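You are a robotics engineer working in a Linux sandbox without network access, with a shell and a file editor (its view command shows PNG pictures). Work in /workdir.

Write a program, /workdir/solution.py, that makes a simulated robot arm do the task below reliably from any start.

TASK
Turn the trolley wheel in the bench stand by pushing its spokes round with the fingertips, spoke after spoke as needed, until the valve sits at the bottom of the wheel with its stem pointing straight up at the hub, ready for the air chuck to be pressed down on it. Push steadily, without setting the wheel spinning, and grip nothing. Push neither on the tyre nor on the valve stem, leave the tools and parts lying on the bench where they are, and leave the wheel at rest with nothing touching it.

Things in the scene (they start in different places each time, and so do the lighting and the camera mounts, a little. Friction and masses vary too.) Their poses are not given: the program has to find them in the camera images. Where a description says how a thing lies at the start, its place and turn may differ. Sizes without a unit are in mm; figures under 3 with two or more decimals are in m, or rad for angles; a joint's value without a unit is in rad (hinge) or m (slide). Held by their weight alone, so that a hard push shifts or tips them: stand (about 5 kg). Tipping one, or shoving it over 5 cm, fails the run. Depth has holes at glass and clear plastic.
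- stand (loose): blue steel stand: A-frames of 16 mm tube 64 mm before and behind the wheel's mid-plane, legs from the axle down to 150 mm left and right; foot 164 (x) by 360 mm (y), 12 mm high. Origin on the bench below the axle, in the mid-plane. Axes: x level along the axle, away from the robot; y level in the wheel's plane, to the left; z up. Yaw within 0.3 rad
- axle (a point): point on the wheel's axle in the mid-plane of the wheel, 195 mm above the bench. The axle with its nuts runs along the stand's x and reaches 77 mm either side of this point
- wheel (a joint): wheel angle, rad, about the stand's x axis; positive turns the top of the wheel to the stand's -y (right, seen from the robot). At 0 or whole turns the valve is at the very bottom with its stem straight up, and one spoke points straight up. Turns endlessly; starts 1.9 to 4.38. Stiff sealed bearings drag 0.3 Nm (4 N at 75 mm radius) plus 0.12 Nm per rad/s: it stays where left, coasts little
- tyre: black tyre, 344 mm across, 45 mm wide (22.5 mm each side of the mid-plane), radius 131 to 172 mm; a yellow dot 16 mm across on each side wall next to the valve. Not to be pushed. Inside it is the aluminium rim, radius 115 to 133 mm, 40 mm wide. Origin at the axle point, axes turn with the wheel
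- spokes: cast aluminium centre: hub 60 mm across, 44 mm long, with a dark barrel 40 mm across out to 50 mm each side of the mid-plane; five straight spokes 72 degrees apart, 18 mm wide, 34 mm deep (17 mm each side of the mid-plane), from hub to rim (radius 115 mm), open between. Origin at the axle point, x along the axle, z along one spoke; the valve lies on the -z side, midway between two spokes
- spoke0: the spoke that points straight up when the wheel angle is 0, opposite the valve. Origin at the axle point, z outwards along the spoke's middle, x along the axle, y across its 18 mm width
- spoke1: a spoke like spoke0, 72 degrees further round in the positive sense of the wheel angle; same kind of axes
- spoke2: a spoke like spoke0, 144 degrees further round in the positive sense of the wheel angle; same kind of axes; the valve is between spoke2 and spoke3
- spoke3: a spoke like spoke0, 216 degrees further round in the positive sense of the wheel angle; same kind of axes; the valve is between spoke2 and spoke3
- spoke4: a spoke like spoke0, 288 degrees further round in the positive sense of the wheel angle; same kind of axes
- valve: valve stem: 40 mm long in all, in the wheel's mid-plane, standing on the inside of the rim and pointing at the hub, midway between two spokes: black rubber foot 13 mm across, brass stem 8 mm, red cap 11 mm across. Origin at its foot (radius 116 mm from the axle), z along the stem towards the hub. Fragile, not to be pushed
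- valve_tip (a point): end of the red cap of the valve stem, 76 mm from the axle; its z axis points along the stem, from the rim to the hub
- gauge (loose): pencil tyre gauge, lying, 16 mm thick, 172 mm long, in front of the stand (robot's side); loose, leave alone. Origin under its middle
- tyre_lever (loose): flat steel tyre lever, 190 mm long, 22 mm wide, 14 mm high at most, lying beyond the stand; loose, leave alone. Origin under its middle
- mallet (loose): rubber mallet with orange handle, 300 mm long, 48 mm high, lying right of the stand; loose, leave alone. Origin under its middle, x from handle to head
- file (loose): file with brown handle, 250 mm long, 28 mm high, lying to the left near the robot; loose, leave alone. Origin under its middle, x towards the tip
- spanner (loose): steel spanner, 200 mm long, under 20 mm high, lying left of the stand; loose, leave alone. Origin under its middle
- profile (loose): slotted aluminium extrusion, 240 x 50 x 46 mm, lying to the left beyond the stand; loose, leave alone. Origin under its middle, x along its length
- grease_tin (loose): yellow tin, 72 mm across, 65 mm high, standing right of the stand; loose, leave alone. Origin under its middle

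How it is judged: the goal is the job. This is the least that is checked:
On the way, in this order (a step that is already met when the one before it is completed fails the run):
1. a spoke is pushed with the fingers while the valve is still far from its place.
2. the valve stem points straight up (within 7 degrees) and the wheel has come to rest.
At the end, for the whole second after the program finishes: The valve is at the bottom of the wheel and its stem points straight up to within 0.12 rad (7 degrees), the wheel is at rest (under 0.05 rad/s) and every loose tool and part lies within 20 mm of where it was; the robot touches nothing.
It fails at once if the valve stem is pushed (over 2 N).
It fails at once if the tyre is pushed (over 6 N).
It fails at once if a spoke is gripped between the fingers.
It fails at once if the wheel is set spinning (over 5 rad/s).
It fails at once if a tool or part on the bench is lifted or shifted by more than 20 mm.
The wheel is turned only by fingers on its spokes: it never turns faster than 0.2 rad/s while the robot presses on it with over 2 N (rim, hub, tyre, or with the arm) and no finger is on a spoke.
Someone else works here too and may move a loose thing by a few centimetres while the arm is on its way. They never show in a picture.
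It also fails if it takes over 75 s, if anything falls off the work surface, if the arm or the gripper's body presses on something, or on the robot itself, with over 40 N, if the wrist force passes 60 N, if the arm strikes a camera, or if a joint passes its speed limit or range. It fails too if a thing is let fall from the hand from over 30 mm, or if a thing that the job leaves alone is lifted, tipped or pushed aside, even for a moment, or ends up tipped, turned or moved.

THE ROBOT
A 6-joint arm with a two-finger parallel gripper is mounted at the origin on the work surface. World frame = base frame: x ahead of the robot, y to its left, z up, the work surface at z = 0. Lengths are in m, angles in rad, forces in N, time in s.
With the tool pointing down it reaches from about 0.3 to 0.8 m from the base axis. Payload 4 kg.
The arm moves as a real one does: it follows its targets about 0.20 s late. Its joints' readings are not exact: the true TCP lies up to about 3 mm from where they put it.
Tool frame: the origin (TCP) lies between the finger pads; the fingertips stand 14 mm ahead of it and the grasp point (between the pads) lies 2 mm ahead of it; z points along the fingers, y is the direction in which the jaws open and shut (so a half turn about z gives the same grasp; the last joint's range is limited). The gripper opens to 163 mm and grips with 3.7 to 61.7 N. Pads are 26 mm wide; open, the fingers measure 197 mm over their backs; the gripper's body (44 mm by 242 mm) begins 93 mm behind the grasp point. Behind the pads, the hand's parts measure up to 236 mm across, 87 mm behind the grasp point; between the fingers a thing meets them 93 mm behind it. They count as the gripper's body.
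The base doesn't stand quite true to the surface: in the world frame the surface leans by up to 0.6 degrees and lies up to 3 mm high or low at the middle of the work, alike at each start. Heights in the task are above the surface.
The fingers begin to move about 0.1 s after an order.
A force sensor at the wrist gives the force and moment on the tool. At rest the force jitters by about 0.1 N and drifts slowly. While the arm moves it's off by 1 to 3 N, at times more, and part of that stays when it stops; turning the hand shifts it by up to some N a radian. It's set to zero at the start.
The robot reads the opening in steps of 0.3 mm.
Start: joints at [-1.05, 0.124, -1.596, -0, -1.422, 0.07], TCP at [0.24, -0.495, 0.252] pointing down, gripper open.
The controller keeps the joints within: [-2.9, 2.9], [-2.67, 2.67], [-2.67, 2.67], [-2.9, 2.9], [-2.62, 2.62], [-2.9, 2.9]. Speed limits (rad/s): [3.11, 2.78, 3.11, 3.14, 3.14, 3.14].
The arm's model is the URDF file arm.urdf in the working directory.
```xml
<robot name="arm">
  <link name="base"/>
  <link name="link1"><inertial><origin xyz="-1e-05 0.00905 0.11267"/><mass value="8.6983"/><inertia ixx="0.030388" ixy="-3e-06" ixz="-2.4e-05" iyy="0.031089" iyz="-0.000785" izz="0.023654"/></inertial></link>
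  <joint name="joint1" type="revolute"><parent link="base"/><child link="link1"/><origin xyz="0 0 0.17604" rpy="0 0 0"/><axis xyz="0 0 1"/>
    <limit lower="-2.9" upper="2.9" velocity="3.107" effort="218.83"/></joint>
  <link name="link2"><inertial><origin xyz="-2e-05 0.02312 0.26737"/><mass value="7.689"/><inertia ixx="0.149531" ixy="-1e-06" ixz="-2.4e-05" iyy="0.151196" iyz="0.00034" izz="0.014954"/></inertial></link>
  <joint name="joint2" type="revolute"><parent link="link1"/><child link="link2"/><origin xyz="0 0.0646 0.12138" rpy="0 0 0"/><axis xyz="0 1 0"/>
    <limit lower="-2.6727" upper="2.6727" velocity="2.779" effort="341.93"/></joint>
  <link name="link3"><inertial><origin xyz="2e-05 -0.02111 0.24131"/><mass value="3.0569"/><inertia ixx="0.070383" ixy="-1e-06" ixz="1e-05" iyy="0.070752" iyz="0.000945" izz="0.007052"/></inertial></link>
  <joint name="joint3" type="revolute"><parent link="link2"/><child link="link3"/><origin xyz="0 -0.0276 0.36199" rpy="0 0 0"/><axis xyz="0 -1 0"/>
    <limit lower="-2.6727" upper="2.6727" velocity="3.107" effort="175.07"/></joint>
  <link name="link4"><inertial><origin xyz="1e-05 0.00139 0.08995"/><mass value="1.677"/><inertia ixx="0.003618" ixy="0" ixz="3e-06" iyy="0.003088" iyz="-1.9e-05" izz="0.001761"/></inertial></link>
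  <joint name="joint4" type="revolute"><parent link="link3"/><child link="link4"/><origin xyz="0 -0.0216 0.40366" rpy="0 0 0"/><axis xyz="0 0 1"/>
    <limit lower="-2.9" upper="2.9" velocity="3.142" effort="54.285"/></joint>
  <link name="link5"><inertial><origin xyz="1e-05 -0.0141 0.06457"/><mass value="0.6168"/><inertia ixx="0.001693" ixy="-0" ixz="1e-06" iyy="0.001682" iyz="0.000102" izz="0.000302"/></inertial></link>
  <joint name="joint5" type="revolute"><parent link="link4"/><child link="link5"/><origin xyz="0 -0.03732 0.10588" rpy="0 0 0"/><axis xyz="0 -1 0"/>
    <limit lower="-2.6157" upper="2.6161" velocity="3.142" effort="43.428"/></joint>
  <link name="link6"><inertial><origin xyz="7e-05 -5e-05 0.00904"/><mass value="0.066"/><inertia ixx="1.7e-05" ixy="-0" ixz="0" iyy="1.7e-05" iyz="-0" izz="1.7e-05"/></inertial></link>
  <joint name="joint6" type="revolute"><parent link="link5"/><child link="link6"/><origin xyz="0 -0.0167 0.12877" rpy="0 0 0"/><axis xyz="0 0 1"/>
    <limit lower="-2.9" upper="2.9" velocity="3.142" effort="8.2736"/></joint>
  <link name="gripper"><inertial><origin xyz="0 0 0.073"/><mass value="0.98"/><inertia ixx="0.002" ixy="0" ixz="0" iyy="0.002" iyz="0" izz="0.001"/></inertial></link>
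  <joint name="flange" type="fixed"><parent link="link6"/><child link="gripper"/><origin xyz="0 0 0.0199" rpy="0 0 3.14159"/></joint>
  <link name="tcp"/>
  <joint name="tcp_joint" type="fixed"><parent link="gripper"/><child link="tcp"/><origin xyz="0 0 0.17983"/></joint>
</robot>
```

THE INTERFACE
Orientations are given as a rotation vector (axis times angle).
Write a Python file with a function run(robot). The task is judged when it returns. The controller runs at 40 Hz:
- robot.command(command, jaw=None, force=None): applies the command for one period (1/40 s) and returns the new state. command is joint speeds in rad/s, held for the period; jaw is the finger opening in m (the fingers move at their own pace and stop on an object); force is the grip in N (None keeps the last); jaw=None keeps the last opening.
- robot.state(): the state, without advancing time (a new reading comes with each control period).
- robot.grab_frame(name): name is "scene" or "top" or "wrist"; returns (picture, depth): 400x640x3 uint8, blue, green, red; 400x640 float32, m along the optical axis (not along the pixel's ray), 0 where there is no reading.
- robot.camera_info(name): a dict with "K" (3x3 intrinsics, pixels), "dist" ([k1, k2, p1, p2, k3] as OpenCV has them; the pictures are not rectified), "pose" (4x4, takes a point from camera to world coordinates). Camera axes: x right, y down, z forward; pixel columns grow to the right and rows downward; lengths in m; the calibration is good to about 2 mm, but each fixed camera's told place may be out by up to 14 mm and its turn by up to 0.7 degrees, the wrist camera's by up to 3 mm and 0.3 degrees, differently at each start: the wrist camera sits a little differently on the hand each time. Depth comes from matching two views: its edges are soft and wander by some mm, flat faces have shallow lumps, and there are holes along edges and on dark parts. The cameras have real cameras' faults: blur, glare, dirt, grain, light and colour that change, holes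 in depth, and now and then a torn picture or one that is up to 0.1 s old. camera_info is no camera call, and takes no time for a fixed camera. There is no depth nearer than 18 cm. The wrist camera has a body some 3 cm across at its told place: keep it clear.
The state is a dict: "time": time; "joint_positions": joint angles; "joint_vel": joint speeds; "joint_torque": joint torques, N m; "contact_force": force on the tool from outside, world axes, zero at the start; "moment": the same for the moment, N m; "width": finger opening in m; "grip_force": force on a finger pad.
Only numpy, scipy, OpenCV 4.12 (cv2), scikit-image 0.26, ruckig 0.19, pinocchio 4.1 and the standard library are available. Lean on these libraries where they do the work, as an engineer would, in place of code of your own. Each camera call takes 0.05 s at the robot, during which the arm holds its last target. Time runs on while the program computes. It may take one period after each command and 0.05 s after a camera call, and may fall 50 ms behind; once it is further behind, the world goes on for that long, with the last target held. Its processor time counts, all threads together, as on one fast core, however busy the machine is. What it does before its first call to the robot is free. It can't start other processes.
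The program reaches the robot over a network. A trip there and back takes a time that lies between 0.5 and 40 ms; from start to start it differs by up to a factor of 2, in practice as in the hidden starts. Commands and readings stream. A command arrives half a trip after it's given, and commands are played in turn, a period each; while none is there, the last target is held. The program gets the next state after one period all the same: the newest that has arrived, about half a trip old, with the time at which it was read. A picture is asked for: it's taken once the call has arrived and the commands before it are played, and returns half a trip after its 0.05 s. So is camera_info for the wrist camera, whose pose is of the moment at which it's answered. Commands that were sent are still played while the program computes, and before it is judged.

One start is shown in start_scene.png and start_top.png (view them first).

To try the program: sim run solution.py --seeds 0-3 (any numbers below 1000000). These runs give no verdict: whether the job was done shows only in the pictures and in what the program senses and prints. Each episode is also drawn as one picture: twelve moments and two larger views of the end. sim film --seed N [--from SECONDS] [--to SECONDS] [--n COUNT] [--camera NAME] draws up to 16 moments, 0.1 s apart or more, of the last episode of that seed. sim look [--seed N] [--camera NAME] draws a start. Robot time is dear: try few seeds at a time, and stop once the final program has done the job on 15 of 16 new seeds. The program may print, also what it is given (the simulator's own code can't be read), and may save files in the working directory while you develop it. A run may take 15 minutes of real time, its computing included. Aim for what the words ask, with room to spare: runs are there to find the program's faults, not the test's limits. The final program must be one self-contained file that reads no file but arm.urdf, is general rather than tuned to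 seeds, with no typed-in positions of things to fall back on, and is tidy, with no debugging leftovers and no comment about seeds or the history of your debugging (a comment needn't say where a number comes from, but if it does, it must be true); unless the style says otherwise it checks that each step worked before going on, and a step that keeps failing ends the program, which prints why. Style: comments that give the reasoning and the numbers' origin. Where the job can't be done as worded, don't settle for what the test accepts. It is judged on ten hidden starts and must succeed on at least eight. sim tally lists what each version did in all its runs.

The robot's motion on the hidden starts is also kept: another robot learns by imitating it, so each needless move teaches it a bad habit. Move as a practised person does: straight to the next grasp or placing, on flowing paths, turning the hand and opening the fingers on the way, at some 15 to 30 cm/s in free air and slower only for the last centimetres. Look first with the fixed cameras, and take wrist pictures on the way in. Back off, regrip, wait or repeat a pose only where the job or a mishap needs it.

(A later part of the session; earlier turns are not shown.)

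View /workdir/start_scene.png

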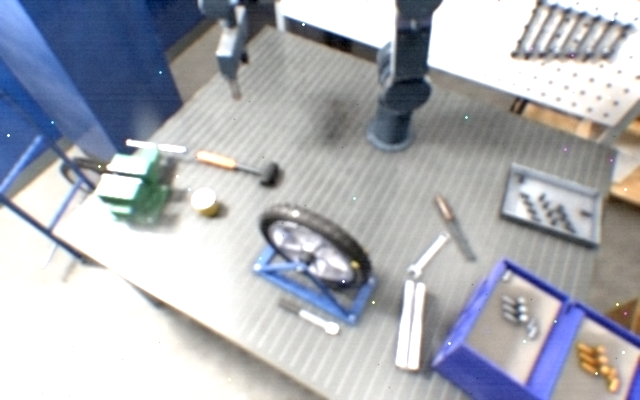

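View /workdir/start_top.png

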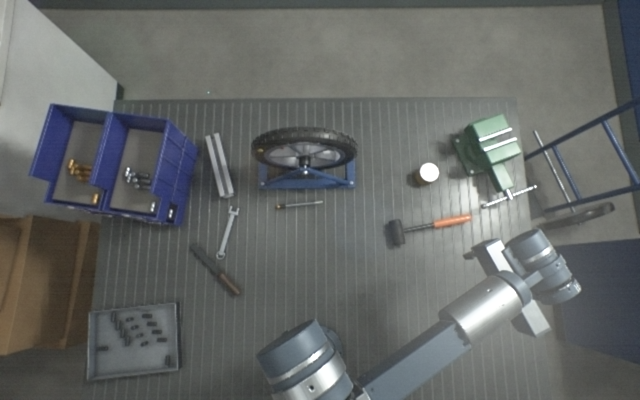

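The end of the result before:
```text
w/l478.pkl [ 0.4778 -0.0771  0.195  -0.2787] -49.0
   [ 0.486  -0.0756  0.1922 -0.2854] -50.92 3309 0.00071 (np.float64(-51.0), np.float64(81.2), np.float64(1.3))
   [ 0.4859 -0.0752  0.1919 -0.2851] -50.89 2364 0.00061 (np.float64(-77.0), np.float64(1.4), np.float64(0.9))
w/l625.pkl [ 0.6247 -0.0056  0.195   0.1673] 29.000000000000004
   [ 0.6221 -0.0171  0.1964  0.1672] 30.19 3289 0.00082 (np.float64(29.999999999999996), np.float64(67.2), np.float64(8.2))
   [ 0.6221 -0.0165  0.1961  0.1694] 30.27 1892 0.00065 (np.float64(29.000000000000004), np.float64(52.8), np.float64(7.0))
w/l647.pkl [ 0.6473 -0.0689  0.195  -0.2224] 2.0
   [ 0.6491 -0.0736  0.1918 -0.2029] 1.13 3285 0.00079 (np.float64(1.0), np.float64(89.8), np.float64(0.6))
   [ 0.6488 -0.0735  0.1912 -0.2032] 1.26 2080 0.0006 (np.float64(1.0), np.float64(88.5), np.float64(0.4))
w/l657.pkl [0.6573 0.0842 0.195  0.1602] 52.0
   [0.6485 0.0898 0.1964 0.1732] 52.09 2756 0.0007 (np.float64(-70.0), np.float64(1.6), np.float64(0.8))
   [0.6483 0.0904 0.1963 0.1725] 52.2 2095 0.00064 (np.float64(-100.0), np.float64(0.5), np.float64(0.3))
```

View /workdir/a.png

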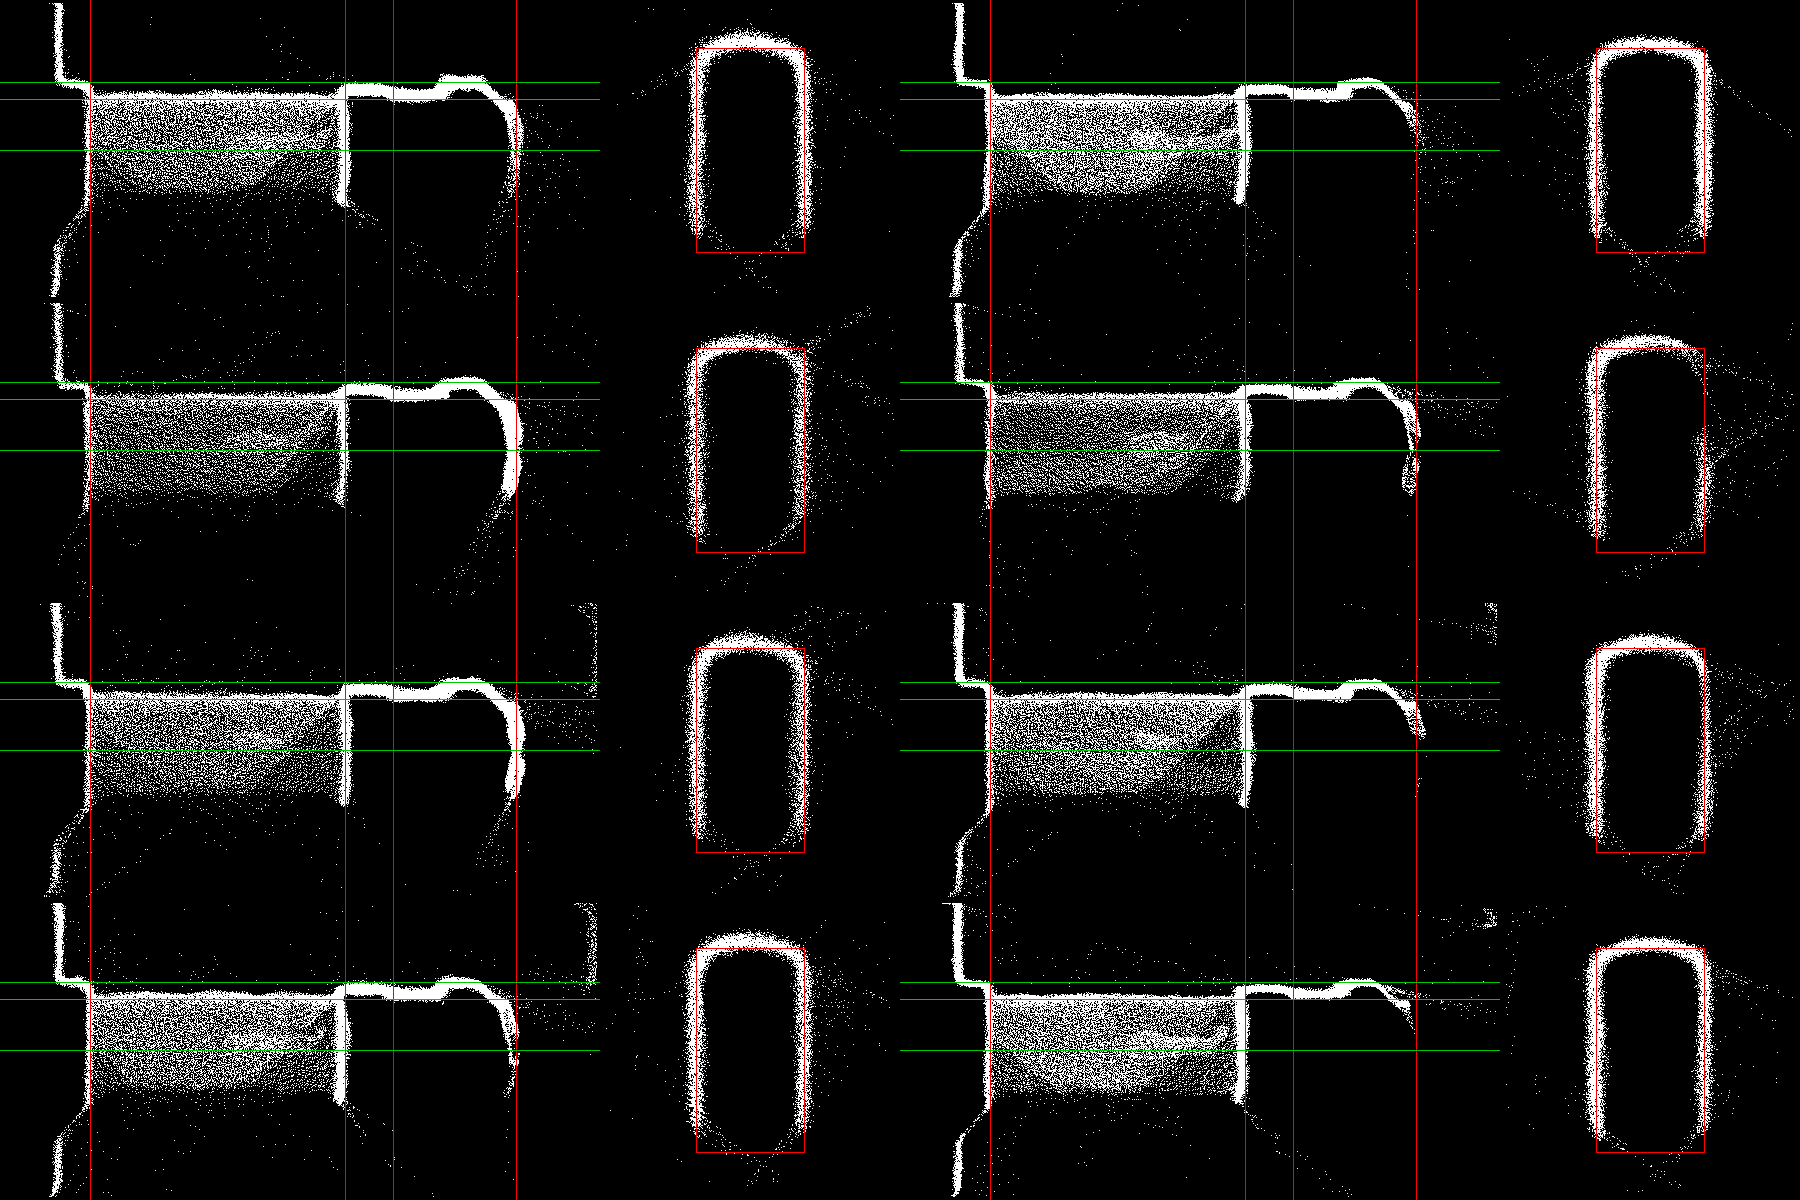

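```bash
cd /workdir; cat > solution.py <<'E'
"""Turn the trolley wheel by its spokes until the valve is at the bottom.

The fixed cameras find the wheel and the yellow dot beside the valve. The hand
comes in with its fingers shut, and the wrist camera refines the pose on the way.
The fingertips then enter a gap that holds no valve and push the spoke ahead of
them over the top of the wheel, in one stroke if the arm can reach, else in two.
The wheel is measured again after every stroke.

The hand points forward and down, because the elbow cannot fold far enough for a
level hand when the stand is near. It keeps that one attitude at the wheel, jaws
parallel to the wheel's plane, so that its wide body stays clear of the tyre.

Units: m, rad, N, s. Angles on the wheel count from the top, positive to the right
as seen from the robot, so the goal is a valve angle of pi.
"""
from dataclasses import dataclass, replace
from pathlib import Path

import cv2
import numpy as np
import pinocchio as pin
from scipy import ndimage
from scipy.optimize import brentq, least_squares
from scipy.spatial.transform import Rotation

# Wheel and hand, from the task's description.
AXLE_HEIGHT = 0.195
PITCH = 2 * np.pi / 5                    # angle between two spokes
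SPOKE_HALF_WIDTH, SPOKE_HALF_DEPTH = 0.009, 0.017
HUB_RADIUS, HUB_HALF_LENGTH = 0.030, 0.022
BARREL_RADIUS, BARREL_HALF_LENGTH = 0.020, 0.050
RIM_RADIUS, RIM_OUTER, RIM_HALF_WIDTH = 0.115, 0.133, 0.020
TYRE_INNER, TYRE_OUTER, TYRE_HALF_WIDTH = 0.131, 0.172, 0.0225
TYRE_MIDDLE = (TYRE_INNER + TYRE_OUTER) / 2   # the yellow dot sits about here
CAP_RADIUS = 0.081                       # on the red cap, whose end is at 76 mm
TIP_AHEAD = 0.014                        # fingertips ahead of the TCP
PAD_HALF_WIDTH = 0.013
PERIOD = 1 / 40
ARM_LAG = 0.2
# Measured in wrist pictures.
TYRE_ROUNDING = 0.014                    # corner radius of the tyre's section
FINGER_THICKNESS = 0.016                 # pad face to back, at the tip

# Where the fingers go.
TIP_DEPTH = -0.002      # tip centre from the mid-plane: the whole tip is between the spokes
RIM_MARGIN = 0.011      # above the told errors of arm (3 mm) and wrist camera (5 mm) together
LOOK_BACK = 0.13        # stand-offs along the fingers: the wheel is in depth range and a
#                         stand moved by a few cm is not hit,
CLEAR_BACK = 0.04       # the tips are just out of the spokes,
HOP_BACK = 0.07         # and they pass over the spokes with 2 cm to spare

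# Speeds of the fingertips, and of the hand's turning.
TRAVEL_SPEED, NEAR_SPEED, ENTRY_SPEED = 0.28, 0.16, 0.08
PUSH_SPEED = 0.07       # about 1 rad/s at the wheel, which its bearings stop at once
TOUCH_SPEED = 0.04      # meeting the spoke, and the end of a stroke
TURN_SPEED = 0.8

# The force sensor is off by up to 3 N in motion; a push needs about 7 N
# (0.42 Nm at 1 rad/s, 60 mm out), and about 15 N along the axle tips the stand.
FREE_FORCE, PUSH_FORCE = 7.0, 14.0

ELBOW_LIMIT = 2.65                       # the controller's is 2.67
TOLERANCE = np.radians(2.5)              # about a third of the 7 degrees allowed
MAX_STROKES = 7                          # two do the job; the rest are for mishaps


class Failure(Exception):
    """A step that cannot be made to work; ends the program."""


class Blocked(Exception):
    """The hand met more force than its move should."""


def wrap(angle, period=2 * np.pi):
    return (angle + period / 2) % period - period / 2


def radial(angle):
    """Unit vectors from the axle at the given angles, in the stand's axes."""
    return np.stack([np.zeros_like(angle), -np.sin(angle), np.cos(angle)], axis=-1)


# ---------------------------------------------------------------- the wheel

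@dataclass(frozen=True)
class Wheel:
    axle: np.ndarray
    yaw: float
    valve: float = 0.0

    @property
    def axes(self):
        c, s = np.cos(self.yaw), np.sin(self.yaw)
        return np.array([[c, -s, 0], [s, c, 0], [0, 0, 1]])

    @property
    def turn_left(self):
        """The shortest signed turn that brings the valve to the bottom."""
        return wrap(np.pi - self.valve)

    def to_world(self, local):
        return local @ self.axes.T + self.axle

    def cylindrical(self, points):
        """Distance from the mid-plane, radius and angle of world points."""
        x, y, z = ((points - self.axle) @ self.axes).T
        return np.abs(x), np.hypot(y, z), np.arctan2(-y, z)

    def distance(self, points, spokes=True):
        """Signed distance of world points from the wheel's surface."""
        x, r, angle = self.cylindrical(points)
        tyre = box_distance(np.abs(r - TYRE_MIDDLE) - (TYRE_OUTER - TYRE_MIDDLE) + TYRE_ROUNDING,
                            x - TYRE_HALF_WIDTH + TYRE_ROUNDING) - TYRE_ROUNDING
        parts = [tyre,
                 box_distance(np.maximum(RIM_RADIUS - r, r - RIM_OUTER), x - RIM_HALF_WIDTH),
                 box_distance(r - HUB_RADIUS, x - HUB_HALF_LENGTH),
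                 box_distance(r - BARREL_RADIUS, x - BARREL_HALF_LENGTH)]
        if spokes:
            across = np.abs(r * np.sin(wrap(angle - self.valve - PITCH / 2, PITCH)))
            spoke = box_distance(across - SPOKE_HALF_WIDTH, x - SPOKE_HALF_DEPTH)
            parts.append(np.maximum(spoke, r - RIM_OUTER))
        return np.min(parts, axis=0)


def box_distance(a, b):
    """Signed distance from a rectangle, given the distances past its two pairs of sides."""
    return np.hypot(np.maximum(a, 0), np.maximum(b, 0)) + np.minimum(np.maximum(a, b), 0)


def thin(points, count):
    """About `count` of the points, evenly picked: the arm waits while fits run."""
    return points[::max(1, len(points) // count)]


def fit_wheel(points, guess, reach, spokes):
    """Fit the wheel to the points within `reach` of the guess, discounting strays."""
    near = thin(points[np.abs(guess.distance(points, spokes)) < reach], 900)
    if len(near) < 100:
        return guess

    def build(p):
        return Wheel(p[:3], p[3], p[4] if spokes else guess.valve)

    count = 5 if spokes else 4
    start = np.r_[guess.axle, guess.yaw, guess.valve][:count]
    # x_scale: an angle of 10 mrad moves the surface by about 1 mm.
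    fit = least_squares(lambda p: build(p).distance(near, spokes), start, loss="cauchy",
                        f_scale=reach / 5, x_scale=[1, 1, 1, 10, 10][:count],
                        ftol=1e-3, max_nfev=20)
    return build(fit.x)


# ---------------------------------------------------------------- seeing

class View:
    """One picture, with its depth as world points (every second pixel each way)."""

    def __init__(self, robot, camera):
        self.info = robot.camera_info(camera)
        self.picture, depth = robot.grab_frame(camera)
        # The wrist camera sees the fingertips out to 0.19 m: leave them out.
        rows, columns = (2 * i for i in np.nonzero(depth[::2, ::2] > 0.195))
        pixels = np.stack([columns, rows], axis=-1).astype(float)[:, None]
        self.points = np.empty((0, 3))
        if len(pixels):
            rays = cv2.undistortPoints(pixels, self.info["K"], self.info["dist"])[:, 0]
            local = np.c_[rays, np.ones(len(rays))] * depth[rows, columns, None]
            self.points = local @ self.info["pose"][:3, :3].T + self.info["pose"][:3, 3]

    def colours(self, points):
        """Blue, green, red at a 2-D grid of world points; black outside the picture."""
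        pose = self.info["pose"]
        local = (points.reshape(-1, 3) - pose[:3, 3]) @ pose[:3, :3]
        pixels = cv2.projectPoints(local, np.zeros(3), np.zeros(3),
                                   self.info["K"], self.info["dist"])[0]
        pixels = pixels.reshape(*points.shape[:2], 2).astype(np.float32)
        return cv2.remap(self.picture, pixels, None, cv2.INTER_LINEAR).astype(float)

    def yellowness(self, wheel):
        """How much yellower than its surroundings the tyre's wall is, per degree from 0."""
        side = np.sign((self.info["pose"][:3, 3] - wheel.axle) @ wheel.axes[:, 0])
        radii = TYRE_MIDDLE + np.linspace(-0.01, 0.01, 7)
        wall = radii[:, None, None] * radial(np.radians(np.arange(360.0)))
        wall[..., 0] = side * TYRE_HALF_WIDTH
        blue, green, red = np.moveaxis(self.colours(wheel.to_world(wall)), -1, 0)
        yellow = ndimage.gaussian_filter(np.minimum(green, red) - blue, 1.5,
                                         mode=("nearest", "wrap")).max(axis=0)
        # The dot spans 6 degrees; a median over 31 takes out the colour of the light.
        return yellow - ndimage.median_filter(yellow, 31, mode="wrap")


def find_wheel(view):
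    """The wheel in a fixed camera's view, or None. Its valve angle is left open."""
    points = view.points
    points = points[(points[:, 2] > AXLE_HEIGHT - 0.05) & (points[:, 2] < 0.42)]
    # Seeds: blobs at the height of the tyre's crown, within the arm's reach.
    reach = np.hypot(points[:, 0], points[:, 1])
    crown = points[(np.abs(points[:, 2] - 0.345) < 0.04) & (reach > 0.3) & (reach < 0.9)]
    if not len(crown):
        return None
    cells = tuple(((crown[:, :2] - crown[:, :2].min(axis=0)) // 0.02).astype(int).T)
    grid = np.zeros([axis.max() + 1 for axis in cells])
    np.add.at(grid, cells, 1)
    labels = ndimage.label(grid >= 2, np.ones((3, 3)))[0][cells]
    best, best_support = None, 300       # the tyre gives 500 points or more
    for label in np.flatnonzero(np.bincount(labels)[1:] > 50) + 1:
        blob = crown[labels == label]
        normal = np.linalg.eigh(np.cov(blob[:, :2].T))[1][:, 0]
        yaw = wrap(np.arctan2(normal[1], normal[0]), np.pi)
        if abs(yaw) > 0.5:               # the stand's yaw is within 0.3
            continue
        wheel = Wheel(np.r_[blob[:, :2].mean(axis=0), AXLE_HEIGHT], yaw)
        near = points[np.linalg.norm(points - wheel.axle, axis=1) < 0.23]
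        for distance in (0.04, 0.015):
            wheel = fit_wheel(near, wheel, distance, spokes=False)
        support = np.sum(np.abs(wheel.distance(near, spokes=False)) < 0.005)
        # The camera's told pose may be out by 14 mm and 0.7 degrees: 30 mm here.
        if support > best_support and abs(wheel.axle[2] - AXLE_HEIGHT) < 0.035:
            best, best_support = wheel, support
    return best


def survey(robot):
    """The wheel's pose and valve angle from the fixed cameras, good to a cm or two."""
    # The wheel starts at 1.9 to 4.38 rad: the valve is within 71 degrees of the top.
    degrees = np.arange(-80, 81)
    found, yellow = [], np.zeros(len(degrees))
    for _ in range(4):
        for camera in ("top", "scene"):
            view = View(robot, camera)
            wheel = find_wheel(view)
            if wheel is not None:
                found.append(wheel)
                yellow += view.yellowness(wheel)[degrees]
        peak = degrees[yellow.argmax()]
        if len(found) >= 2 and yellow.max() > 1.5 * yellow[np.abs(degrees - peak) > 12].max():
            break
    if not found:
        raise Failure("the fixed cameras do not show the wheel")
    # A doubtful dot will do: the wrist camera must see the valve before any push.
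    x, y, _ = np.median([wheel.axle for wheel in found], axis=0)
    return Wheel(np.array([x, y, AXLE_HEIGHT]), np.median([wheel.yaw for wheel in found]),
                 np.radians(peak))


def measure_wheel(view, expected, reach):
    """The wheel in a wrist view, or None. Of five like angles, the one nearest the expected."""
    points = thin(view.points[np.linalg.norm(view.points - expected.axle, axis=1)
                              < TYRE_OUTER + reach], 6000)
    points = points[points[:, 2] > 0.04]     # not the bench, nor the stand's foot
    wheel = expected
    while reach > 0.015:
        wheel = fit_wheel(points, wheel, reach, spokes=False)
        reach /= 2

    def between_hub_and_rim():
        x, r, _ = wheel.cylindrical(points)
        return points[(x < 0.025) & (r > HUB_RADIUS + 0.01) & (r < RIM_RADIUS - 0.01)]

    inner = thin(between_hub_and_rim(), 200)
    turns = [replace(wheel, valve=wheel.valve + turn) for turn in np.radians(np.arange(-36, 36, 4))]
    wheel = min(turns, key=lambda w: np.minimum(np.abs(w.distance(inner)), 0.008).sum())
    for distance in (0.012, 0.006):
        wheel = fit_wheel(points, wheel, distance, spokes=True)

    # A good fit puts nearly all points on the model; a torn picture does not.
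    x, r, _ = wheel.cylindrical(points)
    for part in (between_hub_and_rim(), points[(x < 0.035) & (r < TYRE_OUTER)]):
        if len(part) < 60 or np.mean(np.abs(wheel.distance(part)) < 0.003) < 0.75:
            return None
    if abs(wheel.axle[2] - AXLE_HEIGHT) > 0.015:
        return None
    return wheel


def find_valve(view, wheel):
    """The angle of the gap that shows the yellow dot or the red cap, or None."""
    gaps = wheel.valve + PITCH * np.array([0, 1, 2, -2, -1])
    dot = view.yellowness(wheel)[np.degrees(gaps).round().astype(int) % 360]
    cap = np.zeros(len(gaps))
    for i, centre in enumerate(wheel.to_world(CAP_RADIUS * radial(gaps))):
        # Only points that are there in depth: tools show through the gaps too.
        points = view.points[np.abs(view.points[:, 2] - centre[2]) < 0.009]
        points = points[np.linalg.norm(points - centre, axis=1) < 0.009]
        if len(points) >= 8:
            blue, green, red = view.colours(points[None])[0].T
            cap[i] = np.percentile(red - np.maximum(blue, green), 75)
    evidence = np.maximum(dot, 0) + np.maximum(cap, 0)
    second, first = np.sort(evidence)[-2:]
    # In test pictures dot and cap each scored 50 or more, and glare under 10.
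    return gaps[evidence.argmax()] if first > max(25, 2 * second) else None


def inspect(robot, expected, first=False):
    """Measure the wheel with the wrist camera, the arm at rest.

    The first look must show the valve. Later the fingers may hide it, and the turn
    just made tells which gap it is in.
    """
    for attempt in range(4):
        view = View(robot, "wrist")
        # Search widely where the stand may have been moved since it was last seen.
        wheel = measure_wheel(view, expected, 0.08 if first or attempt else 0.012)
        if wheel is None:
            continue
        valve = find_valve(view, wheel)
        if valve is not None:
            return replace(wheel, valve=valve)
        if not first:
            return wheel
    raise Failure("the wrist camera does not show the wheel and its valve clearly")


# ---------------------------------------------------------------- fingers in the wheel

class Fingers:
    """The shut fingers at the wheel, pointing `tilt` below the axle's direction.

    Their place is given by one angle round the wheel. A sense of +1 or -1 says which
    way they push.
    """

    def __init__(self, tilt):
        self.along = np.array([np.cos(tilt), 0, -np.sin(tilt)])
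        upper = np.array([np.sin(tilt), 0, np.cos(tilt)])     # the wrist camera's side
        self.axes = np.column_stack([upper, np.cross(self.along, upper), self.along])

    def _corners(self, face, margin=0.0):
        """Corners of the part that is past the plane x = -face, from the tip's centre."""
        half = [PAD_HALF_WIDTH + margin, FINGER_THICKNESS + margin, 0]
        signs = np.array([[1, 1, 0], [1, -1, 0], [-1, 1, 0], [-1, -1, 0]])
        tip = (signs * half) @ self.axes.T
        cut = tip - np.outer((tip[:, 0] + TIP_DEPTH + face) / self.along[0], self.along)
        return np.vstack([tip, cut]) * [0, 1, 1]

    def _tip(self, angle):
        """The tip as far out as the rim allows: there the gap is widest, the push lightest."""
        outward = radial(angle)
        corners = self._corners(RIM_HALF_WIDTH, RIM_MARGIN)
        ahead = corners @ outward
        aside = np.sum(corners ** 2, axis=1) - ahead ** 2
        return outward * np.min(np.sqrt(RIM_RADIUS ** 2 - aside) - ahead) + [TIP_DEPTH, 0, 0]

    def clearance(self, angle, spoke, sense):
        """Distance to the spoke ahead of the fingers; negative if they overlap it."""
        corners = self._tip(angle) + self._corners(SPOKE_HALF_DEPTH)
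        return np.min(corners @ radial(spoke - sense * np.pi / 2)) - SPOKE_HALF_WIDTH

    def touching(self, spoke, sense):
        """The angle at which the fingers just touch a spoke from behind."""
        return brentq(self.clearance, spoke, spoke - sense * PITCH, args=(spoke, sense), xtol=1e-4)

    def mid_gap(self, spoke, sense):
        """The angle at which they are equally far from this spoke and the one behind it."""
        behind = spoke - sense * PITCH
        return brentq(lambda a: self.clearance(a, spoke, sense) - self.clearance(a, behind, -sense),
                      spoke, behind, xtol=1e-4)

    def pose(self, wheel, angle, back=0.0):
        """The TCP's pose with the fingers at `angle`, drawn `back` along their length."""
        tcp = self._tip(angle) - (TIP_AHEAD + back) * self.along
        return pin.SE3(wheel.axes @ self.axes, wheel.to_world(tcp))


@dataclass(frozen=True)
class Stroke:
    """Push the spoke `offset` from the valve, in `sense`, until the valve is at `goal`."""
    sense: float
    offset: float
    goal: float

    def spoke_angles(self, wheel):
        """Where the spoke is, and where it is to go."""
        return wrap(wheel.valve + self.offset), wrap(self.goal + self.offset)


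def strokes_for(sense):
    """The opening stroke and the closing one; the valve is always ahead of the spoke.

    The spoke 108 degrees behind the valve closes the job at 72 degrees past the top.
    If it starts too low, the spoke 36 degrees behind the valve first brings it up.
    """
    return [Stroke(sense, -sense * PITCH / 2, sense * np.pi / 2),
            Stroke(sense, -sense * 1.5 * PITCH, np.pi)]


def in_reach(arm, wheel, fingers, strokes, elbow_limit):
    """Whether the elbow can fold enough at the strokes' ends, where it must fold most."""
    sense = strokes[0].sense
    angles = (fingers.mid_gap(strokes[0].spoke_angles(wheel)[0], sense),
              fingers.touching(strokes[-1].spoke_angles(wheel)[1], sense))
    solutions = [arm.solve(fingers.pose(wheel, angle), arm.FACING_WHEEL) for angle in angles]
    return all(q is not None and abs(q[2]) < elbow_limit for q in solutions)


def choose_plan(arm, wheel):
    """The fingers' tilt and the strokes: the fewest strokes, then the flattest hand.

    Flatter than 42 degrees the hand lines up with the forearm (a singularity), and
    steeper than 54 the wrist camera comes within 2 cm of the tyre.
    """
    opening, closing = strokes_for(np.sign(wheel.turn_left))
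    # A spoke steeper than 75 degrees from the top meets one finger, not both, and
    # the fingers stay well above the stand's legs.
    start = closing.sense * closing.spoke_angles(wheel)[0]
    single = [(tilt, [closing]) for tilt in (42, 46)] if start > np.radians(-75) else []
    strokes = [closing] if start > -PITCH / 2 else [opening, closing]
    options = single + [(tilt, strokes) for tilt in (42, 46, 50, 54)]
    # Prefer a plan that still holds if the stand proves 2 cm nearer.
    for elbow_limit in (ELBOW_LIMIT - 0.06, ELBOW_LIMIT):
        for tilt, strokes in options:
            fingers = Fingers(np.radians(tilt))
            if in_reach(arm, wheel, fingers, strokes, elbow_limit):
                return fingers, strokes
    raise Failure("the wheel's spokes are out of the arm's reach")


# ---------------------------------------------------------------- moving

@dataclass(frozen=True)
class Leg:
    """A straight piece of path: where it ends, how fast, and the force that stops it."""
    pose: pin.SE3
    speed: float
    force_limit: float = FREE_FORCE


class Arm:
    # Seeds the inverse kinematics: elbow up, wrist bent down, as at the start.
    FACING_WHEEL = np.array([0.0, -0.2, -2.2, 0.0, -0.6, 0.0])

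    def __init__(self, robot):
        self.model = pin.buildModelFromUrdf(str(Path("arm.urdf")))
        self.data = self.model.createData()
        self.tcp = self.model.getFrameId("tcp")
        self.robot = robot
        self.state = robot.state()
        self.target = np.array(self.state["joint_positions"])
        self.force_zero = np.zeros(3)

    def pose(self, q):
        pin.framesForwardKinematics(self.model, self.data, q)
        return self.data.oMf[self.tcp].copy()

    def jacobian(self, q):
        return pin.computeFrameJacobian(self.model, self.data, q, self.tcp, pin.LOCAL_WORLD_ALIGNED)

    def solve(self, goal, q):
        """Joint angles near q that give the TCP pose `goal`, or None (damped Newton)."""
        for _ in range(50):
            pose = self.pose(q)
            error = np.r_[goal.translation - pose.translation,
                          pin.log3(goal.rotation @ pose.rotation.T)]
            if np.abs(error).max() < 1e-5:
                return q
            jacobian = self.jacobian(q)
            step = jacobian.T @ np.linalg.solve(jacobian @ jacobian.T + 1e-5 * np.eye(6), error)
            q = q + step / max(1.0, np.abs(step).max() / 0.3)
        return None

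    def _send(self, q):
        speed = (q - self.target) / PERIOD
        speed = speed / max(1.0, np.max(np.abs(speed) / (0.8 * self.model.velocityLimit)))
        # The fingers shut on the way and stay shut: they only ever push.
        self.state = self.robot.command(speed, jaw=0.0, force=20.0)
        self.target = self.target + speed * PERIOD

    def _sample(self, legs, blend):
        """The TCP's pose and the force limit for every period of a path."""
        start = self.pose(self.target)
        knots = np.array([np.r_[pose.translation, pin.log3(pose.rotation @ start.rotation.T)]
                          for pose in [start] + [leg.pose for leg in legs]])
        steps = np.diff(knots, axis=0)
        durations = np.maximum(np.linalg.norm(steps[:, :3], axis=1) / [leg.speed for leg in legs],
                               np.linalg.norm(steps[:, 3:], axis=1) / TURN_SPEED)
        ends = np.cumsum(np.r_[0, durations + 1e-6])
        times = np.arange(-blend / 2, ends[-1] + blend / 2 + PERIOD, PERIOD)
        path = np.column_stack([np.interp(times, ends, column) for column in knots.T])
        # A Hann window rounds the corners and ramps the speed, keeping the end points.
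        window = np.hanning(2 * int(blend / 2 / PERIOD) + 1)
        path = ndimage.convolve1d(path, window / window.sum(), axis=0, mode="nearest")
        poses = [pin.SE3(pin.exp3(row[3:]) @ start.rotation, row[:3]) for row in path]
        # The arm is a lag behind its target; near a change of leg the higher limit holds.
        leg_at = np.searchsorted(ends[1:-1], times - ARM_LAG)
        limits = np.array([leg.force_limit for leg in legs])[leg_at]
        return poses, ndimage.maximum_filter1d(limits, len(window))

    def move(self, legs, blend=0.35):
        """Run through the legs in one flowing move and come to rest, or raise Blocked."""
        poses, limits = self._sample(legs, blend)
        forces = [np.zeros(3)] * 2

        def watch(limit):
            forces.append(self.state["contact_force"] - self.force_zero)
            force = np.linalg.norm(np.mean(forces[-3:], axis=0))
            if force > limit:
                # The target runs ahead of the arm: take it back, or the arm presses on.
                here = np.array(self.state["joint_positions"])
                for remaining in (3, 2, 1):
                    self._send(self.target + (here - self.target) / remaining)
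                raise Blocked(f"the hand met {force:.0f} N")

        for pose, limit in zip(poses, limits):
            q = self.solve(pose, self.target)
            if q is None or abs(q[2]) > ELBOW_LIMIT:
                raise Failure("the path leaves the arm's reach")
            self._send(q)
            watch(limit)
        # At 6 mm/s even a picture 0.1 s old is good to a millimetre.
        for _ in range(int(1 / PERIOD)):
            if np.linalg.norm(self.jacobian(self.target)[:3] @ self.state["joint_vel"]) < 0.006:
                break
            self._send(self.target)
            watch(limits[-1])

    def back_out(self, distance):
        """A leg straight back along the fingers; they may still lean on a spoke at first."""
        pose = self.pose(self.target) * pin.SE3(np.eye(3), np.array([0, 0, -distance]))
        return Leg(pose, NEAR_SPEED, np.inf)


# ---------------------------------------------------------------- the job

class Job:
    def __init__(self, robot):
        self.robot = robot
        self.arm = Arm(robot)
        self.wheel = self.fingers = None
        self.strokes = []                # those still to make
        self.inside = None               # the fingers' angle while they are in a gap

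    def run(self):
        self.approach()
        for _ in range(MAX_STROKES):
            try:
                self.push(self.strokes[0])
            except Blocked as reason:
                print(f"{reason}: backing out to look again")
                self.withdraw()
                self.look_and_plan()
                continue
            self.strokes = self.strokes[1:]
            if not self.strokes and self.finish():
                print(f"done: valve {np.degrees(abs(self.wheel.turn_left)):.1f} degrees "
                      "from the bottom")
                return
        raise Failure(f"the valve is not at the bottom after {MAX_STROKES} strokes")

    def approach(self):
        """Go straight to the stand-off before the first gap, and look from there."""
        self.wheel = survey(self.robot)
        self.fingers, self.strokes = choose_plan(self.arm, self.wheel)
        stand_off = self.fingers.pose(self.wheel, self.entry_angle(self.strokes[0]), LOOK_BACK)
        # Fast travel and turning disturb the force sensor more, hence the higher limit.
        self.arm.move([Leg(stand_off, TRAVEL_SPEED, PUSH_FORCE)], blend=0.8)
        self.look_and_plan(first=True)

    def look_and_plan(self, first=False):
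        """From the stand-off: measure the wheel, and keep the plan if it still holds."""
        # Nothing touches the hand here, and it will hardly turn again.
        self.arm.force_zero = np.array(self.arm.state["contact_force"])
        expected, self.wheel = self.wheel, inspect(self.robot, self.wheel, first)
        as_expected = abs(wrap(self.wheel.valve - expected.valve)) < np.radians(10)
        if not (first and as_expected and in_reach(self.arm, self.wheel, self.fingers,
                                                   self.strokes, ELBOW_LIMIT - 0.01)):
            self.fingers, self.strokes = choose_plan(self.arm, self.wheel)

    def entry_angle(self, stroke):
        return self.fingers.mid_gap(stroke.spoke_angles(self.wheel)[0], stroke.sense)

    def leg(self, angle, back, speed, force_limit=FREE_FORCE):
        return Leg(self.fingers.pose(self.wheel, angle, back), speed, force_limit)

    def arc(self, start, end, speed):
        """Legs round the axle, 3 degrees or less each."""
        angles = np.linspace(start, end, int(abs(end - start) / np.radians(3)) + 2)
        return [self.leg(angle, 0, speed, PUSH_FORCE) for angle in angles[1:]]

    def way_in(self, entry):
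        """Legs into the gap at `entry`, over the spoke if the fingers are in another gap."""
        legs = []
        if self.inside is not None:
            hop = entry - self.inside
            legs = [self.leg(self.inside, CLEAR_BACK, NEAR_SPEED, PUSH_FORCE),
                    self.leg(self.inside + 0.1 * hop, HOP_BACK, NEAR_SPEED),
                    self.leg(self.inside + 0.5 * hop, HOP_BACK, NEAR_SPEED)]
        # Lined up by HOP_BACK, so that the lagging arm enters along the fingers.
        return legs + [self.leg(entry, HOP_BACK, NEAR_SPEED),
                       self.leg(entry, CLEAR_BACK, NEAR_SPEED),
                       self.leg(entry, 0, ENTRY_SPEED)]

    def push(self, stroke):
        """Enter the gap, push the spoke round, and measure where the wheel got to."""
        start, end = (self.fingers.touching(spoke, stroke.sense)
                      for spoke in stroke.spoke_angles(self.wheel))
        entry = self.entry_angle(stroke)
        # Slowly until the spoke is met, and again over the last 5 degrees.
        ease = stroke.sense * min(np.radians(5), abs(end - start) / 2)
        legs = (self.way_in(entry) + self.arc(entry, start + ease, TOUCH_SPEED)
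                + self.arc(start + ease, end - ease, PUSH_SPEED)
                + self.arc(end - ease, end, TOUCH_SPEED))
        self.inside = end
        self.arm.move(legs)
        self.wheel = inspect(self.robot, replace(self.wheel, valve=stroke.goal))
        if abs(wrap(self.wheel.valve - stroke.goal)) > np.radians(15):
            raise Blocked("the wheel did not follow the fingers")

    def finish(self):
        """Trim the angle if need be, let go, and say whether the valve is in its place."""
        for _ in range(3):
            if abs(self.wheel.turn_left) < TOLERANCE:
                break
            self.trim()
        self.withdraw()
        self.wheel = inspect(self.robot, self.wheel)
        if abs(self.wheel.turn_left) < 2 * TOLERANCE:
            return True
        self.fingers, self.strokes = choose_plan(self.arm, self.wheel)
        return False

    def trim(self):
        """Nudge the wheel the last degrees, either way, from within the same gap."""
        turn = self.wheel.turn_left
        sense = np.sign(turn)
        spoke = self.inside + sense * ((sense * (self.wheel.valve + PITCH / 2 - self.inside)) % PITCH)
        touch = self.fingers.touching(spoke, sense)
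        end = self.fingers.touching(spoke + turn, sense)
        if abs(touch - self.inside) < np.radians(10):
            # Already on this spoke: going on from here cancels the contact model's error.
            end += self.inside - touch
        self.arm.move(self.arc(self.inside, end, TOUCH_SPEED))
        self.inside = end
        self.wheel = inspect(self.robot, replace(self.wheel, valve=np.pi))

    def withdraw(self):
        """Straight back out, which takes the fingers up and off the spoke."""
        if self.inside is not None:
            self.inside = None
            self.arm.move([self.arm.back_out(0.1)])


def run(robot):
    job = Job(robot)
    try:
        job.run()
    except (Failure, Blocked) as reason:
        print(f"stopped: {reason}")
        job.withdraw()
E
cat > off.py <<'E'
import pickle,glob,time,numpy as np, solution as S
np.set_printoptions(precision=4,suppress=True,linewidth=160)
class R:
    def __init__(s,o): s.o=o
    def grab_frame(s,n): return s.o[n][0]
    def camera_info(s,n): return s.o[n][1]
for f in sorted(glob.glob('d/g*.pkl')):
    r=R(pickle.load(open(f,'rb'))); t=time.process_time(); w=S.survey(r); t=time.process_time()-t
    sup=[]
    for n in('top','scene'):
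        v=S.View(r,n);x=S.find_wheel(v); p=v.points[v.points[:,2]>.145]; sup.append(None if x is None else int(np.sum(abs(x.distance(p,False))<.005)))
    print(f,w.axle,round(w.yaw,3),np.degrees(w.valve).round(),round(t,3),sup)
rng=np.random.default_rng(0)
for f in sorted(glob.glob('w/l*.pkl')):
    o=pickle.load(open(f,'rb'))
    for fr,info,st in o['shots']:
        r=R({'wrist':(fr,info)}); e=S.Wheel(o['x'][:3],o['x'][3],o['v']); t=time.process_time(); w=S.inspect(r,e,True); t=time.process_time()-t
        ok=0;bad=0;v=S.View(r,'wrist')
        for a in np.arange(16)*np.pi/8:
            x=S.measure_wheel(v,S.Wheel(w.axle+.06*np.array([np.cos(a),np.sin(a),0]),w.yaw+rng.uniform(-.15,.15),w.valve+rng.uniform(-.3,.3)),.08)
            if x is not None:
                if np.linalg.norm(x.axle-w.axle)<.001 and abs(x.valve-w.valve)<.01: ok+=1
                else: bad+=1
        print(f,w.axle,round(w.yaw,4),np.degrees(w.valve).round(2),round(t,3),ok,bad)
for tilt in(42,46,50,54):
    F=S.Fingers(np.radians(tilt))
    print(tilt,[(s,round(np.degrees(a:=F.mid_gap(np.radians(s),1))),round(1000*F.clearance(a,np.radians(s),1),1),round(1000*np.hypot(*F._tip(a)[1:]))) for s in(-75,-55,-36,-18,0,36,72)],np.degrees(F.touching(S.PITCH,1)))
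E
python off.py | sed 's/np.float64//g'
```

```text
d/g0_953.pkl [ 0.706  -0.0058  0.195 ] -0.239 13.0 0.177 [475, 681]
d/g10_2348.pkl [ 0.6475 -0.0687  0.195 ] -0.209 2.0 0.223 [446, 653]
d/g11_2351.pkl [ 0.4775 -0.0775  0.195 ] -0.275 -49.0 0.189 [439, 628]
d/g12_2923.pkl [0.5685 0.0135 0.195 ] -0.191 -21.0 0.207 [440, 683]
d/g13_2953.pkl [ 0.6948 -0.001   0.195 ] 0.103 -7.0 0.191 [535, 797]
d/g14_2956.pkl [ 0.5744 -0.0911  0.195 ] 0.22 21.0 0.162 [480, 784]
d/g15_2959.pkl [0.6315 0.0487 0.195 ] -0.279 10.0 0.16 [492, 751]
d/g1_954.pkl [0.7109 0.1239 0.195 ] 0.271 -27.0 0.169 [530, 925]
d/g2_950.pkl [ 0.6525 -0.089   0.195 ] -0.292 45.0 0.189 [539, 646]
d/g3_955.pkl [ 0.6798 -0.0178  0.195 ] 0.05 -58.0 0.176 [503, 757]
d/g4_1685.pkl [0.6985 0.0678 0.195 ] -0.252 15.0 0.183 [459, 754]
d/g5_1687.pkl [0.6577 0.1537 0.195 ] -0.162 -29.0 0.167 [454, 903]
d/g6_1689.pkl [ 0.6683 -0.0014  0.195 ] -0.041 42.0 0.176 [536, 735]
d/g7_1684.pkl [0.5863 0.0586 0.195 ] -0.066 69.0 0.175 [453, 802]
d/g8_2342.pkl [0.6581 0.0848 0.195 ] 0.159 52.0 0.175 [495, 854]
d/g9_2345.pkl [ 0.6249 -0.0066  0.195 ] 0.168 31.0 0.176 [518, 727]
w/l478.pkl [ 0.4866 -0.0755  0.1919] -0.2849 -50.83 0.098 3 0
w/l478.pkl [ 0.4862 -0.0753  0.1919] -0.2845 -50.93 0.055 8 0
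w/l625.pkl [ 0.623  -0.0168  0.1956] 0.1666 30.09 0.057 9 0
w/l625.pkl [ 0.6226 -0.0168  0.196 ] 0.1664 30.14 0.058 6 0
w/l647.pkl [ 0.6499 -0.0739  0.1915] -0.2059 1.17 0.054 9 0
w/l647.pkl [ 0.649  -0.0738  0.1912] -0.2058 1.15 0.062 11 0
w/l657.pkl [0.6489 0.0895 0.1963] 0.1714 51.99 0.061 3 0
w/l657.pkl [0.6485 0.0904 0.1962] 0.1714 52.16 0.07 5 0
42 [(-75, -118, (12.9), 83), (-55, -98, (13.4), 83), (-36, -80, (10.1), 72), (-18, -62, (11.3), 64), (0, -37, (11.1), 60), (36, 0, (9.6), 63), (72, 37, (11.1), 60)] 49.865589084554045
46 [(-75, -119, (11.7), 83), (-55, -100, (11.8), 82), (-36, -82, (8.2), 70), (-18, -64, (9.2), 62), (0, -38, (9.0), 56), (36, 0, (7.2), 59), (72, 38, (9.0), 56)] 48.930892015784885
50 [(-75, -121, (10.0), 84), (-55, -102, (9.8), 81), (-36, -84, (5.7), 68), (-18, -65, (6.7), 58), (0, -38, (6.6), 51), (36, 0, (4.3), 53), (72, 38, (6.6), 51)] 47.396751695249876
54 [(-75, -123, (7.6), 84), (-55, -104, (7.1), 80), (-36, -86, (2.6), 65), (-18, -68, (3.5), 54), (0, -39, (3.4), 45), (36, 0, (0.7), 46), (72, 39, (3.4), 45)] 44.644402287405036
```

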